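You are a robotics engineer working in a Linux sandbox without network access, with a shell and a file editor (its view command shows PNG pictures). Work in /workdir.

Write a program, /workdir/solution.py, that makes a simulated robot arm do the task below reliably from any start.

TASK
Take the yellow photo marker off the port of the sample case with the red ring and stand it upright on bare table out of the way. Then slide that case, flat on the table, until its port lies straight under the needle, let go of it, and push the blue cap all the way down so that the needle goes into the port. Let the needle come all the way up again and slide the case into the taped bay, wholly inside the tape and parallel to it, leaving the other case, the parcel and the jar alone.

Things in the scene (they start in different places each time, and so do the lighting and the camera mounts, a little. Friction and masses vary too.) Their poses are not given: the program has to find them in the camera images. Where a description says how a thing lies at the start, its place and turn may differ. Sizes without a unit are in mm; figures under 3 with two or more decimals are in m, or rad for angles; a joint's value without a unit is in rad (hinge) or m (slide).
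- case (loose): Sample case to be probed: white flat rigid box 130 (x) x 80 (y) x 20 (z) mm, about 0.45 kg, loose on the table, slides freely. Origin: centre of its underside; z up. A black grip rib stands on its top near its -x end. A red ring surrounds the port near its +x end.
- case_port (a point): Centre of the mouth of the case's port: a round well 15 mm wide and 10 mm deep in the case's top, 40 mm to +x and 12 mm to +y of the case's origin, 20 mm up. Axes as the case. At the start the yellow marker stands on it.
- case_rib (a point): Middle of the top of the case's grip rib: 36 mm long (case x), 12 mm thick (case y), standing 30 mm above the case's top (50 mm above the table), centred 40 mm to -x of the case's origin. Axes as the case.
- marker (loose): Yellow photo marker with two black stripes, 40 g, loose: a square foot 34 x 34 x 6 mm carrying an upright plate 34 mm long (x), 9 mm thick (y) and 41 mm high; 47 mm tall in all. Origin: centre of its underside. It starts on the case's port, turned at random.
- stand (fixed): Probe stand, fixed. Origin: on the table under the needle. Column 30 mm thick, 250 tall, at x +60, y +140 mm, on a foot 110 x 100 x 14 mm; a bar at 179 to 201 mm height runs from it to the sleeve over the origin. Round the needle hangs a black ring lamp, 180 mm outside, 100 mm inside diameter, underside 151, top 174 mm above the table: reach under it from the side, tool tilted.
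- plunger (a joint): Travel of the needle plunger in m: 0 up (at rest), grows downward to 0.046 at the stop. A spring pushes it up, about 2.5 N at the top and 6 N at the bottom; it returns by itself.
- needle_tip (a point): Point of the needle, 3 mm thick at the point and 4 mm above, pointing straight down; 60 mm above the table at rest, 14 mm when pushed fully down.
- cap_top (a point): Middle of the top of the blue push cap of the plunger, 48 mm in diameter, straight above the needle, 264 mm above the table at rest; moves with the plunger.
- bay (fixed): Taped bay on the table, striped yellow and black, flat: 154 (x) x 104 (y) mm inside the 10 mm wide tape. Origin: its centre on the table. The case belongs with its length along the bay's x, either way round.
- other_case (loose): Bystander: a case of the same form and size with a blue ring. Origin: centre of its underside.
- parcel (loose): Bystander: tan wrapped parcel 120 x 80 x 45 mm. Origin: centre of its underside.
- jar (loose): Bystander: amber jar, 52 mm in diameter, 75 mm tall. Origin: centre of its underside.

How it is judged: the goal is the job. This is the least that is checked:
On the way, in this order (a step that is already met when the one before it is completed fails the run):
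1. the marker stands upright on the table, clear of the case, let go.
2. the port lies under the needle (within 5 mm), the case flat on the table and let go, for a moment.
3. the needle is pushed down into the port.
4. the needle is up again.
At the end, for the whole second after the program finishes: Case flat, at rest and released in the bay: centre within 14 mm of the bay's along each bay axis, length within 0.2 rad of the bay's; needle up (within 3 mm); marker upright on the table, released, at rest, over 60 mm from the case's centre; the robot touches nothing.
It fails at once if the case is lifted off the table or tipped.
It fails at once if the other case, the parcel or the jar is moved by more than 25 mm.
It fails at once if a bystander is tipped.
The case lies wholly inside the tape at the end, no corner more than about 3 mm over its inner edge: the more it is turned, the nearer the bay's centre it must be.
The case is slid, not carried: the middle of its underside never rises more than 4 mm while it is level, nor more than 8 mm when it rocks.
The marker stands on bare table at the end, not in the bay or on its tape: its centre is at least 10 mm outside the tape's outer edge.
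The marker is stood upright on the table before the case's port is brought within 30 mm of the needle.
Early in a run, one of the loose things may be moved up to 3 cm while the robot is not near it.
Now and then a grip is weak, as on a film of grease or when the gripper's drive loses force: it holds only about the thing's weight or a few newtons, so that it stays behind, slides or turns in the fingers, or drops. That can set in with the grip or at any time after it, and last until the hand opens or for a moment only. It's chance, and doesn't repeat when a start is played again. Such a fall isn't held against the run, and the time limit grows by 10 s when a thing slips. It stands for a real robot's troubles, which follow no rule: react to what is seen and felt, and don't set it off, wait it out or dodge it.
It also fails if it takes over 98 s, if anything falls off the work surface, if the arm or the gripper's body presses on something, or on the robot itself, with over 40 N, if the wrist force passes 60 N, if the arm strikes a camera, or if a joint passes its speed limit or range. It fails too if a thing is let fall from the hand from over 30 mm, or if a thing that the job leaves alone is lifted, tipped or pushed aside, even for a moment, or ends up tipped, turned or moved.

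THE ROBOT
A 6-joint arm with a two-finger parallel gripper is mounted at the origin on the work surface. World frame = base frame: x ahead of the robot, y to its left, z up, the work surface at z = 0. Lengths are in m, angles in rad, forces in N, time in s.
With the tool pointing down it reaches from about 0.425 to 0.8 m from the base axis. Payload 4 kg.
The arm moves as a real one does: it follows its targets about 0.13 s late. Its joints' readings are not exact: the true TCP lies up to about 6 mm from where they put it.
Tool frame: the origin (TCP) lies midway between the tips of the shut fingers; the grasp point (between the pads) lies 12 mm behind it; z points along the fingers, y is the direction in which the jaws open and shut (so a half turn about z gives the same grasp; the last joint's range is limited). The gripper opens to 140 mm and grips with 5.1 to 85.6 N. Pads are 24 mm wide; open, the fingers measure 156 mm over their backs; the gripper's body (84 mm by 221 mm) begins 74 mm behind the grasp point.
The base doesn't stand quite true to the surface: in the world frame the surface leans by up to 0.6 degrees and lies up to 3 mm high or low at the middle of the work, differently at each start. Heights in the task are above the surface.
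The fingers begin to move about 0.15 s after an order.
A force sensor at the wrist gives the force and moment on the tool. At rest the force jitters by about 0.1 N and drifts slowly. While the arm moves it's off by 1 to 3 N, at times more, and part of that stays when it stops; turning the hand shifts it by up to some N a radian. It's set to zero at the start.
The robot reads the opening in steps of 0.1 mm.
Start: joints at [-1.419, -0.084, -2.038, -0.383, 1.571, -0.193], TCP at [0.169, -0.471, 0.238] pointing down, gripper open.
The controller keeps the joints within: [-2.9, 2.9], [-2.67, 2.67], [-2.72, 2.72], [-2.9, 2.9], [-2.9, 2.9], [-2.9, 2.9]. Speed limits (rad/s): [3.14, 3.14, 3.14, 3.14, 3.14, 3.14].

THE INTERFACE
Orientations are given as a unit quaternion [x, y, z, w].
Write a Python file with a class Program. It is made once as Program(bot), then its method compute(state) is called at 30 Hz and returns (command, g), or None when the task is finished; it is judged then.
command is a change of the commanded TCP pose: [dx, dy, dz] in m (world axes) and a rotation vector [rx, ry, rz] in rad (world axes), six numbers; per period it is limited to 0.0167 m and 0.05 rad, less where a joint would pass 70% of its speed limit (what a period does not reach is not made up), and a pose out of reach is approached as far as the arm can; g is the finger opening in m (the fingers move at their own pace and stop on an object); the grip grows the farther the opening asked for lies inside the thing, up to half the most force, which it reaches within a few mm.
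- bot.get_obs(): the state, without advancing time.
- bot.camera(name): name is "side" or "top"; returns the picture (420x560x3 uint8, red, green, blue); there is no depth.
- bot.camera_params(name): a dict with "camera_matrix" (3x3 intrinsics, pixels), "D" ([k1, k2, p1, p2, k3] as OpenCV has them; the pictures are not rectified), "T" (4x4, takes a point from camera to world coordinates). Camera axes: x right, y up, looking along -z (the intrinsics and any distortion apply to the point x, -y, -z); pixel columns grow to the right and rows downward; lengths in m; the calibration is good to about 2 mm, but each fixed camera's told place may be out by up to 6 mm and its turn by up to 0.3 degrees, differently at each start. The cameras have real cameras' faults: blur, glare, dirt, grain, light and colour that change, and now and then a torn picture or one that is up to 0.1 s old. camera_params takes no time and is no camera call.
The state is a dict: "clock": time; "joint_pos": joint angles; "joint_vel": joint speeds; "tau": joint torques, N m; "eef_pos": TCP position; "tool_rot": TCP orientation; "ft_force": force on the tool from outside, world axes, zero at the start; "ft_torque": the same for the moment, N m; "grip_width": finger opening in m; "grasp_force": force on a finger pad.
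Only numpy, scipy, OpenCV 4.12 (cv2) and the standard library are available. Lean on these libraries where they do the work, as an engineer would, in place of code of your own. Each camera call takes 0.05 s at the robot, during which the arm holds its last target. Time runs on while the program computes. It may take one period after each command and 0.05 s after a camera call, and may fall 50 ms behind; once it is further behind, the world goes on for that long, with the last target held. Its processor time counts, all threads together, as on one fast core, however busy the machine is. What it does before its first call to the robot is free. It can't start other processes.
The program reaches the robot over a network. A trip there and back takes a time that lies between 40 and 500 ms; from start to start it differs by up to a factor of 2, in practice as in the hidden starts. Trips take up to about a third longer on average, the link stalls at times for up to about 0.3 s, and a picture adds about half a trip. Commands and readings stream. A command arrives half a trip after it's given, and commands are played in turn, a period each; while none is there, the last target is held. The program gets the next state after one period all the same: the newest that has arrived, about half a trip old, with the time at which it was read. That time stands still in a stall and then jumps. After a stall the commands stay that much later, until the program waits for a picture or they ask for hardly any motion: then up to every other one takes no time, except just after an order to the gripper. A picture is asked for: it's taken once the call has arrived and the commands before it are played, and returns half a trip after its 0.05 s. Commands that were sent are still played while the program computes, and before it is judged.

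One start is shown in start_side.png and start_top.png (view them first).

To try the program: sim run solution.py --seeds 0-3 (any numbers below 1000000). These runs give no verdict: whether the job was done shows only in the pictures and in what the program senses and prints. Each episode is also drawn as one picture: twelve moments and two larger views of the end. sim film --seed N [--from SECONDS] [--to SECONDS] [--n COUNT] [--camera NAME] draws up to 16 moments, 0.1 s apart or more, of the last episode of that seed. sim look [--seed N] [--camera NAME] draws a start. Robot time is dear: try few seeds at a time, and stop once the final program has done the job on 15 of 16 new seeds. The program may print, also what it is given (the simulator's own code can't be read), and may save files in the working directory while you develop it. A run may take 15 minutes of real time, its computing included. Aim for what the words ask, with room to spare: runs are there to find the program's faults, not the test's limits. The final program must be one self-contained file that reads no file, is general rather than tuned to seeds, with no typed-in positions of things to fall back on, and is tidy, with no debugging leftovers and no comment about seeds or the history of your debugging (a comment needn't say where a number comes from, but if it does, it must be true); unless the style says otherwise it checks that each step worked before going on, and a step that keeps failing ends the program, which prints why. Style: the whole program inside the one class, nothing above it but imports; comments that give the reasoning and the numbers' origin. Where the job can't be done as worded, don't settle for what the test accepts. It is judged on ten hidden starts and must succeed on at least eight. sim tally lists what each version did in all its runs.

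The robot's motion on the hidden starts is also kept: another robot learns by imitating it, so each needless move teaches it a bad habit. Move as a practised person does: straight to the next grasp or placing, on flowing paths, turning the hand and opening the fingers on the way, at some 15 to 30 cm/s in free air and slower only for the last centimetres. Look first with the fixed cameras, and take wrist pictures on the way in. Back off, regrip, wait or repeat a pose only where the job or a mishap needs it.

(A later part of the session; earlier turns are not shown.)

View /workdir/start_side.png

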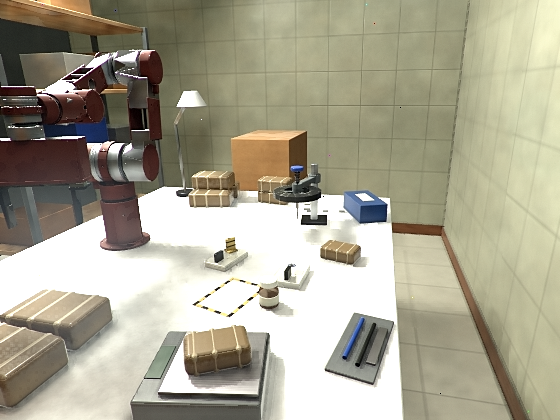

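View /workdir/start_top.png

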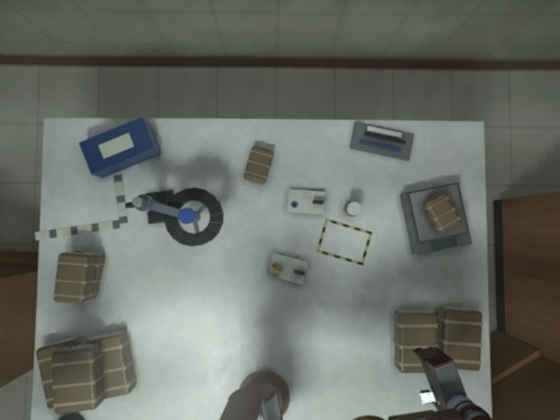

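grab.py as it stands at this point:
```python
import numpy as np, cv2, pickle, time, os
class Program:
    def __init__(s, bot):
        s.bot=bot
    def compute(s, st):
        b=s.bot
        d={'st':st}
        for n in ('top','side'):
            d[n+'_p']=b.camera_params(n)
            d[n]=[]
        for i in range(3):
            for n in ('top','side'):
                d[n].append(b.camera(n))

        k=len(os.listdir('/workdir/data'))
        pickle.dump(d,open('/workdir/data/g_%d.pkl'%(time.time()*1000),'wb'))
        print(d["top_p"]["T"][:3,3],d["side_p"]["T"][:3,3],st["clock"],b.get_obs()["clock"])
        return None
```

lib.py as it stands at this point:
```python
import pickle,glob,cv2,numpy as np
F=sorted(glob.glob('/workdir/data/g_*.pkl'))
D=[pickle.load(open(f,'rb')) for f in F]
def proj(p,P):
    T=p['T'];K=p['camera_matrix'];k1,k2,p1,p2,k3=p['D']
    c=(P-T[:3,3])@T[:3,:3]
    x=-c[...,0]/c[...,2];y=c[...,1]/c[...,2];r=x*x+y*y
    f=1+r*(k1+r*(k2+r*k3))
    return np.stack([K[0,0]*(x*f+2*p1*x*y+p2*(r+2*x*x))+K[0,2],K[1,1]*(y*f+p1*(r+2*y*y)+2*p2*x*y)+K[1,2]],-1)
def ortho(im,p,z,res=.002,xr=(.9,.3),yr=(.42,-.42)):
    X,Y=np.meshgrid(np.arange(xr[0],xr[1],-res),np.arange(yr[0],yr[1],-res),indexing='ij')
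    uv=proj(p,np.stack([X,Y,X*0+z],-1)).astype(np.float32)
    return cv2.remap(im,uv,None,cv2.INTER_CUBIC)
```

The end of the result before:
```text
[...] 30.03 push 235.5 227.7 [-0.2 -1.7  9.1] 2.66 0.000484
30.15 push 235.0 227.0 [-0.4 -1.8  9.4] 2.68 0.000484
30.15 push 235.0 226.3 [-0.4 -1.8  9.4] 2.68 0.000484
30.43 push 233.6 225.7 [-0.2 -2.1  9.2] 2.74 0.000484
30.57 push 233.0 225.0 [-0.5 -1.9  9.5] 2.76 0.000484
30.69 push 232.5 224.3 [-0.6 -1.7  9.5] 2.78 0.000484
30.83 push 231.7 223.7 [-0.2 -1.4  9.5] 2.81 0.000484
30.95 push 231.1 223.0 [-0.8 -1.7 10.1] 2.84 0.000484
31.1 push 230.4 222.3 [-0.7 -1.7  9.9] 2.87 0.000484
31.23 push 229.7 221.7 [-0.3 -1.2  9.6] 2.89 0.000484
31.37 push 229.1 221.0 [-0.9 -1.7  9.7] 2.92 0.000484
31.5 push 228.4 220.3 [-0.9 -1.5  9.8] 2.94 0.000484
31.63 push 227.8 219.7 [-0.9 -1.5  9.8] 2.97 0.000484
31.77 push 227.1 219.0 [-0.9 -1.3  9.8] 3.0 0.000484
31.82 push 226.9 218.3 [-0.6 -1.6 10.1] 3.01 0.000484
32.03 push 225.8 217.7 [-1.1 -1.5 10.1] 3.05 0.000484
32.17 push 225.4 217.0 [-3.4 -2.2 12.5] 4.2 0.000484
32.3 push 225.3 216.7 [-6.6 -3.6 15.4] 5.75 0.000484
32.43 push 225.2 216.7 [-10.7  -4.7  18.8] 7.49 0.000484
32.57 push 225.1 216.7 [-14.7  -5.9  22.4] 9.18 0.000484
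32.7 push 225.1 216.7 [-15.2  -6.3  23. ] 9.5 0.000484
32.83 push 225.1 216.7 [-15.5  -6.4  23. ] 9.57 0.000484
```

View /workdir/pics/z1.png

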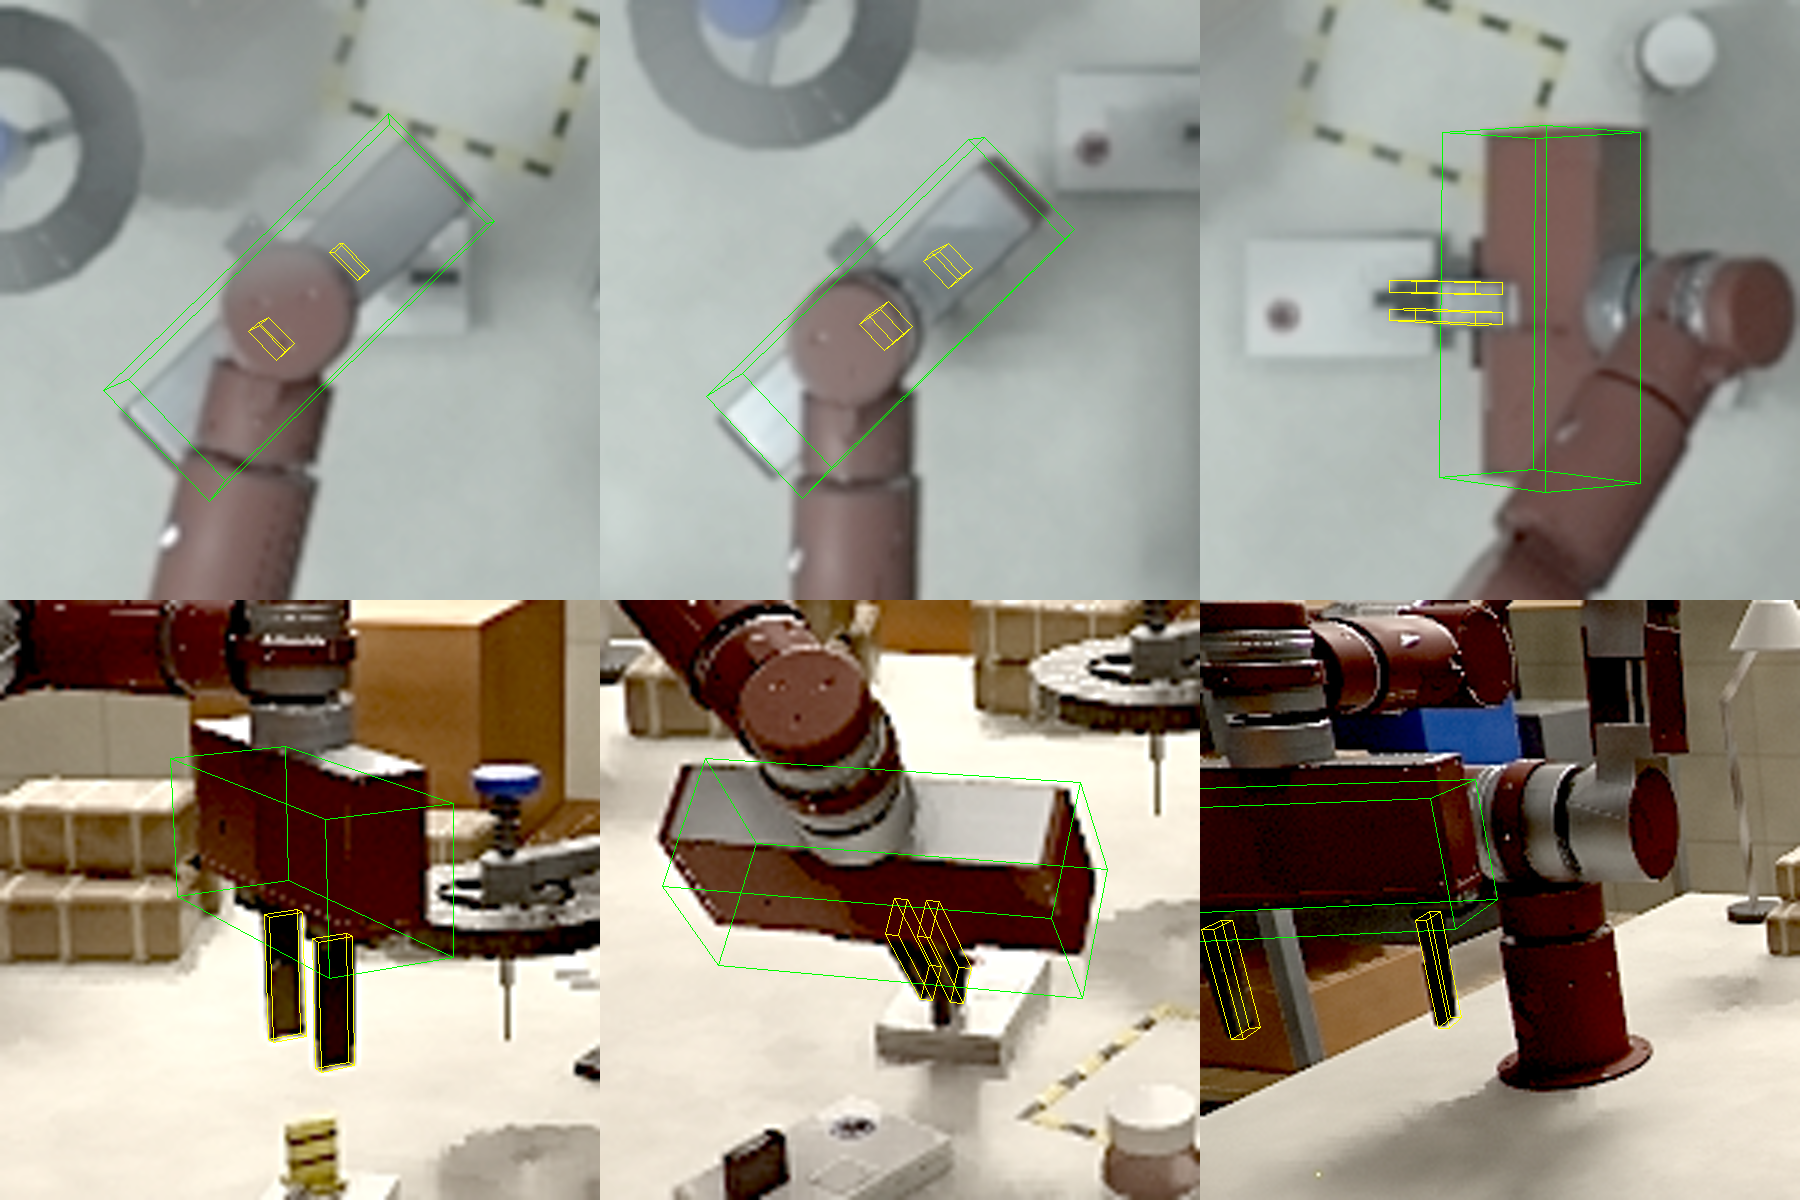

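```bash
cd /workdir; sim run grab.py --seeds 12-35 >/dev/null; cat > s6.py <<'E'
from lib import *
bad=[]
for i,d in enumerate(D):
    s='%2d '%i
    for n in('top','side'):
        I=np.array(d[n][:3],np.float32); m=np.median(I,0)
        for k in range(3):
            g=I[k].mean()/m.mean()
            e=np.abs(cv2.blur(I[k]/g-m,(3,3))).mean((1,2))
            sh=cv2.phaseCorrelate(I[k,140:300,130:400,1].copy(),m[140:300,130:400,1].copy())[0]
            s+=' %s g%.2f e%.1f/%.1f (%.2f %.2f)'%(n[0],g,np.median(e),e.max(),*sh)
            if e.max()>4*np.median(e)+1: bad.append(np.hstack([I[k],np.abs(I[k]-m)*4]))
    print(s)
print(len(bad))
if bad: cv2.imwrite('pics/z1.png',np.vstack(bad[:4]).clip(0,255)[:,:,::-1])
o=[]
for d in D[12:]:
    o.append(ortho(d['top'][0],d['top_p'],0.02,.0025,(.95,.3),(.5,-.5))[:,:,::-1])
cv2.imwrite('pics/o.png',np.vstack([np.hstack(o[i:i+4]) for i in range(0,24,4)]))
E
python3 s6.py
```

View /workdir/pics/o.png

View /workdir/pics/z1.png

```text
 0  t g1.00 e0.1/0.2 (0.01 -0.00) t g1.00 e0.1/0.2 (0.00 0.01) t g1.00 e0.1/0.2 (0.00 -0.01) s g1.00 e0.2/1.1 (-0.00 -0.00) s g1.00 e0.2/0.7 (0.00 0.00) s g1.00 e0.2/0.7 (0.00 0.00)
 1  t g1.00 e0.1/0.2 (0.01 -0.00) t g1.00 e0.1/0.2 (-0.00 -0.00) t g1.00 e0.1/0.2 (-0.01 0.01) s g1.00 e1.6/4.4 (0.00 -0.00) s g0.99 e4.0/8.7 (-0.01 0.00) s g1.00 e0.3/2.7 (-0.00 0.00)
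 2  t g1.00 e0.9/1.6 (-0.01 0.03) t g1.00 e0.6/1.1 (0.01 -0.01) t g1.00 e2.0/4.2 (0.00 -0.00) s g1.00 e0.3/0.6 (0.00 0.00) s g1.00 e0.3/0.7 (-0.00 0.00) s g1.00 e0.3/0.7 (0.00 -0.00)
 3  t g1.00 e0.2/0.7 (-0.00 0.01) t g1.00 e0.2/0.5 (0.01 -0.01) t g1.00 e0.3/0.7 (-0.01 -0.01) s g1.00 e0.4/0.5 (0.00 0.00) s g1.00 e0.4/0.6 (0.00 0.00) s g1.00 e0.4/0.8 (-0.00 0.00)
 4  t g1.00 e1.8/4.9 (0.01 0.01) t g1.00 e4.7/9.1 (-0.01 -0.00) t g1.00 e0.1/3.5 (0.00 -0.01) s g0.98 e1.9/3.8 (0.03 -0.02) s g1.02 e2.4/4.9 (0.00 0.01) s g1.00 e1.2/2.2 (-0.00 -0.01)
 5  t g1.00 e1.1/3.8 (-0.00 0.03) t g1.00 e3.7/8.9 (0.01 0.02) t g1.00 e1.1/3.9 (0.01 -0.02) s g1.01 e1.9/8.9 (-0.00 -0.00) s g1.00 e8.9/19.4 (0.00 0.01) s g0.99 e2.2/9.3 (-0.00 0.00)
 6  t g1.00 e0.4/1.1 (0.00 -0.00) t g1.00 e0.3/0.9 (0.01 -0.00) t g1.00 e0.4/1.1 (-0.02 0.00) s g1.01 e2.7/6.0 (-0.01 0.00) s g1.00 e1.1/4.9 (0.01 0.01) s g0.99 e2.1/5.7 (-0.00 0.01)
 7  t g1.00 e0.1/0.2 (-0.01 -0.00) t g1.00 e0.1/0.2 (-0.01 0.01) t g1.00 e0.1/0.2 (-0.01 0.01) s g1.00 e0.7/1.8 (0.00 0.00) s g1.00 e0.6/1.3 (0.00 0.00) s g1.00 e0.6/1.2 (0.00 0.01)
 8  t g1.00 e3.0/10.2 (-0.00 0.02) t g1.00 e1.5/11.3 (-0.01 0.01) t g1.00 e3.4/15.2 (-0.01 0.00) s g1.00 e0.3/0.8 (-0.01 -0.01) s g1.00 e0.3/0.4 (-0.01 0.01) s g1.00 e0.3/0.4 (-0.00 0.00)
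 9  t g1.00 e1.1/3.3 (0.01 -0.02) t g1.00 e1.1/2.6 (-0.02 -0.01) t g1.00 e1.1/2.2 (0.00 0.01) s g1.01 e1.1/2.6 (0.00 0.00) s g1.00 e0.4/0.9 (-0.00 0.01) s g1.00 e0.4/0.7 (0.00 -0.00)
10  t g1.00 e0.2/0.4 (0.00 0.02) t g1.00 e0.2/0.3 (-0.00 -0.00) t g1.00 e0.2/0.4 (0.02 0.00) s g1.02 e2.3/9.4 (-0.01 0.01) s g0.98 e10.0/23.4 (0.00 0.01) s g0.99 e1.5/9.9 (-0.01 -0.01)
11  t g0.99 e12.7/42.3 (0.01 -0.01) t g0.99 e6.7/33.1 (-0.01 -0.01) t g0.99 e11.5/40.2 (0.02 -0.06) s g1.13 e42.0/68.8 (-0.01 0.02) s g0.99 e1.8/5.5 (0.00 -0.00) s g1.00 e0.7/4.7 (-0.01 0.00)
12  t g1.00 e1.4/14.4 (0.01 0.01) t g1.00 e14.1/35.2 (0.01 0.01) t g1.00 e2.0/15.0 (-0.00 -0.00) s g1.00 e0.8/1.8 (-0.01 0.00) s g1.01 e1.9/3.3 (-0.00 0.01) s g1.00 e0.9/2.1 (-0.00 -0.00)
13  t g1.00 e0.6/1.1 (-0.00 0.01) t g1.00 e0.6/1.1 (-0.02 0.01) t g1.00 e0.6/1.3 (0.01 -0.00) s g1.00 e0.3/0.8 (-0.01 0.01) s g1.00 e0.3/0.6 (-0.01 -0.00) s g1.00 e0.3/0.8 (0.01 -0.00)
14  t g1.00 e0.2/0.4 (-0.01 0.00) t g1.00 e0.2/0.6 (0.00 -0.00) t g1.00 e0.2/0.4 (0.00 -0.01) s g0.99 e1.3/4.1 (-0.00 0.01) s g1.07 e17.1/42.8 (0.02 -0.02) s g1.00 e0.7/3.6 (0.00 0.00)
15  t g1.00 e0.2/0.3 (-0.02 0.00) t g1.00 e0.2/0.2 (0.01 0.01) t g1.00 e0.2/0.3 (0.00 0.00) s g1.00 e0.4/0.7 (0.00 0.00) s g1.00 e0.6/1.1 (-0.00 -0.01) s g1.01 e2.3/5.0 (0.01 0.00)
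16  t g1.00 e0.5/4.0 (0.00 0.00) t g1.00 e4.6/9.6 (-0.01 0.01) t g1.00 e0.8/4.0 (-0.01 -0.00) s g1.00 e2.0/3.4 (0.02 0.00) s g1.01 e2.5/5.0 (-0.02 0.00) s g1.00 e2.1/3.8 (-0.01 -0.01)
17  t g1.00 e0.6/1.1 (-0.00 -0.00) t g1.00 e0.6/1.1 (0.03 0.02) t g1.00 e0.6/1.2 (-0.01 -0.00) s g1.00 e0.4/0.7 (-0.00 -0.00) s g1.00 e0.4/0.6 (-0.00 0.00) s g1.00 e0.4/0.7 (0.00 0.01)
18  t g1.00 e0.2/0.3 (0.00 0.00) t g1.00 e0.2/0.3 (0.01 -0.00) t g1.00 e0.2/0.3 (-0.00 0.01) s g1.00 e0.5/0.9 (-0.00 0.00) s g1.00 e0.5/0.8 (0.00 -0.00) s g1.00 e0.5/1.0 (-0.01 -0.00)
19  t g1.00 e0.1/0.2 (0.00 -0.01) t g1.00 e0.1/0.2 (0.00 0.00) t g1.00 e0.1/0.2 (0.01 0.00) s g1.00 e0.3/0.6 (0.00 -0.00) s g1.00 e0.3/0.5 (-0.01 0.01) s g1.00 e0.3/0.5 (-0.01 -0.01)
20  t g0.99 e19.0/44.5 (-0.00 0.04) t g0.99 e9.9/34.9 (-0.02 0.01) t g0.99 e2.3/26.9 (0.00 -0.01) s g1.00 e0.3/0.7 (-0.00 -0.00) s g1.00 e0.3/0.6 (-0.01 0.00) s g1.00 e0.3/0.7 (-0.00 0.01)
21  t g1.00 e0.8/2.3 (0.00 -0.01) t g1.00 e0.3/1.0 (0.01 -0.01) t g1.00 e0.2/0.8 (0.00 0.01) s g1.00 e2.0/3.0 (-0.00 -0.00) s g1.00 e2.0/3.1 (-0.01 -0.01) s g1.00 e2.0/3.1 (-0.01 -0.00)
22  t g0.99 e10.9/27.1 (-0.02 0.00) t g0.99 e10.9/29.4 (-0.00 -0.01) t g1.00 e0.5/18.5 (-0.01 -0.01) s g1.00 e0.8/2.0 (-0.00 0.00) s g1.00 e0.4/1.1 (0.00 -0.01) s g1.00 e0.3/1.1 (0.00 -0.00)
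23  t g1.00 e0.1/0.3 (0.01 0.01) t g1.00 e0.1/0.2 (0.00 0.01) t g1.00 e0.1/0.2 (-0.00 0.01) s g0.99 e1.7/4.2 (0.01 -0.00) s g1.00 e1.6/3.9 (0.00 0.00) s g1.00 e0.9/2.6 (-0.00 -0.00)
24  t g1.00 e0.1/0.2 (-0.00 0.00) t g1.00 e0.1/0.2 (0.01 0.00) t g1.00 e0.1/0.2 (0.00 0.01) s g0.98 e3.5/11.9 (-0.01 -0.00) s g1.00 e0.8/9.5 (0.00 0.00) s g1.02 e3.3/11.1 (-0.01 -0.00)
25  t g1.00 e0.8/2.1 (0.02 0.00) t g1.00 e0.7/1.6 (0.00 -0.02) t g1.00 e0.8/2.0 (0.01 0.01) s g1.00 e0.2/10.8 (-0.01 -0.01) s g1.01 e9.2/24.0 (-0.00 0.01) s g0.98 e5.0/15.7 (-0.00 0.00)
26  t g1.00 e0.2/0.3 (-0.01 -0.02) t g1.00 e0.2/0.2 (-0.00 -0.00) t g1.00 e0.2/0.3 (-0.01 0.00) s g1.00 e1.2/2.8 (-0.00 -0.01) s g1.00 e0.5/1.9 (-0.00 -0.00) s g1.00 e1.0/2.7 (0.00 0.00)
27  t g1.00 e0.4/0.9 (0.01 -0.00) t g1.00 e0.2/0.6 (0.00 0.02) t g1.00 e3.6/8.0 (0.02 0.02) s g1.00 e1.0/1.9 (-0.00 0.01) s g1.00 e0.7/1.0 (0.00 -0.00) s g1.00 e1.0/1.8 (-0.01 0.00)
28  t g1.00 e0.5/1.5 (0.00 0.01) t g1.00 e0.4/1.2 (-0.00 0.01) t g1.00 e0.5/1.5 (-0.01 0.01) s g1.00 e0.9/2.5 (-0.01 0.01) s g1.00 e0.8/2.1 (-0.01 -0.01) s g1.00 e0.9/2.7 (0.00 -0.00)
29  t g1.00 e1.4/8.5 (0.01 -0.01) t g1.00 e2.5/10.0 (-0.01 -0.00) t g1.00 e4.2/12.0 (-0.00 0.00) s g1.00 e0.3/1.4 (-0.01 -0.00) s g1.00 e0.3/0.4 (-0.00 0.00) s g1.00 e0.3/0.9 (-0.00 0.00)
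30  t g1.00 e0.1/0.2 (0.01 -0.00) t g1.00 e0.1/0.2 (-0.02 0.01) t g1.00 e0.1/0.2 (-0.01 0.00) s g1.00 e1.2/2.7 (-0.01 0.01) s g1.00 e0.2/0.4 (-0.00 0.00) s g1.00 e1.2/2.6 (0.00 -0.01)
31  t g1.00 e0.8/1.8 (-0.00 -0.02) t g1.00 e0.8/1.8 (-0.01 0.01) t g1.00 e1.2/2.7 (-0.00 0.00) s g1.00 e0.2/0.8 (-0.00 0.00) s g1.00 e0.2/0.8 (-0.00 -0.00) s g1.00 e0.2/0.6 (-0.00 -0.01)
32  t g1.00 e0.7/1.4 (0.00 -0.01) t g1.00 e0.1/0.2 (0.01 -0.01) t g1.00 e0.7/1.4 (-0.01 0.00) s g1.00 e0.6/1.3 (0.00 0.00) s g1.00 e0.3/0.5 (0.00 -0.00) s g1.00 e0.6/1.3 (0.00 0.00)
33  t g1.00 e0.1/1.6 (0.01 -0.01) t g1.00 e1.8/3.6 (0.01 -0.01) t g1.00 e1.1/2.5 (0.00 -0.01) s g0.94 e12.0/25.9 (0.00 -0.01) s g1.07 e15.5/32.6 (-0.00 0.01) s g1.00 e0.3/15.9 (0.00 0.01)
34  t g1.00 e0.4/1.9 (0.00 0.00) t g1.00 e0.5/1.9 (0.01 -0.00) t g1.00 e1.8/3.9 (-0.00 -0.01) s g1.00 e0.3/0.4 (0.02 -0.00) s g1.00 e0.3/0.5 (-0.00 -0.00) s g1.00 e0.3/0.7 (-0.00 -0.00)
35  t g1.00 e2.5/8.2 (0.01 0.01) t g1.00 e1.3/6.8 (0.00 0.01) t g1.00 e2.6/8.3 (0.01 0.01) s g1.00 e0.3/0.5 (-0.01 0.00) s g1.00 e0.3/0.5 (-0.00 -0.00) s g1.00 e0.3/0.4 (-0.00 -0.01)
19
[ WARN:0@6.627] global loadsave.cpp:1063 imwrite_ Unsupported depth image for selected encoder is fallbacked to CV_8U.
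```

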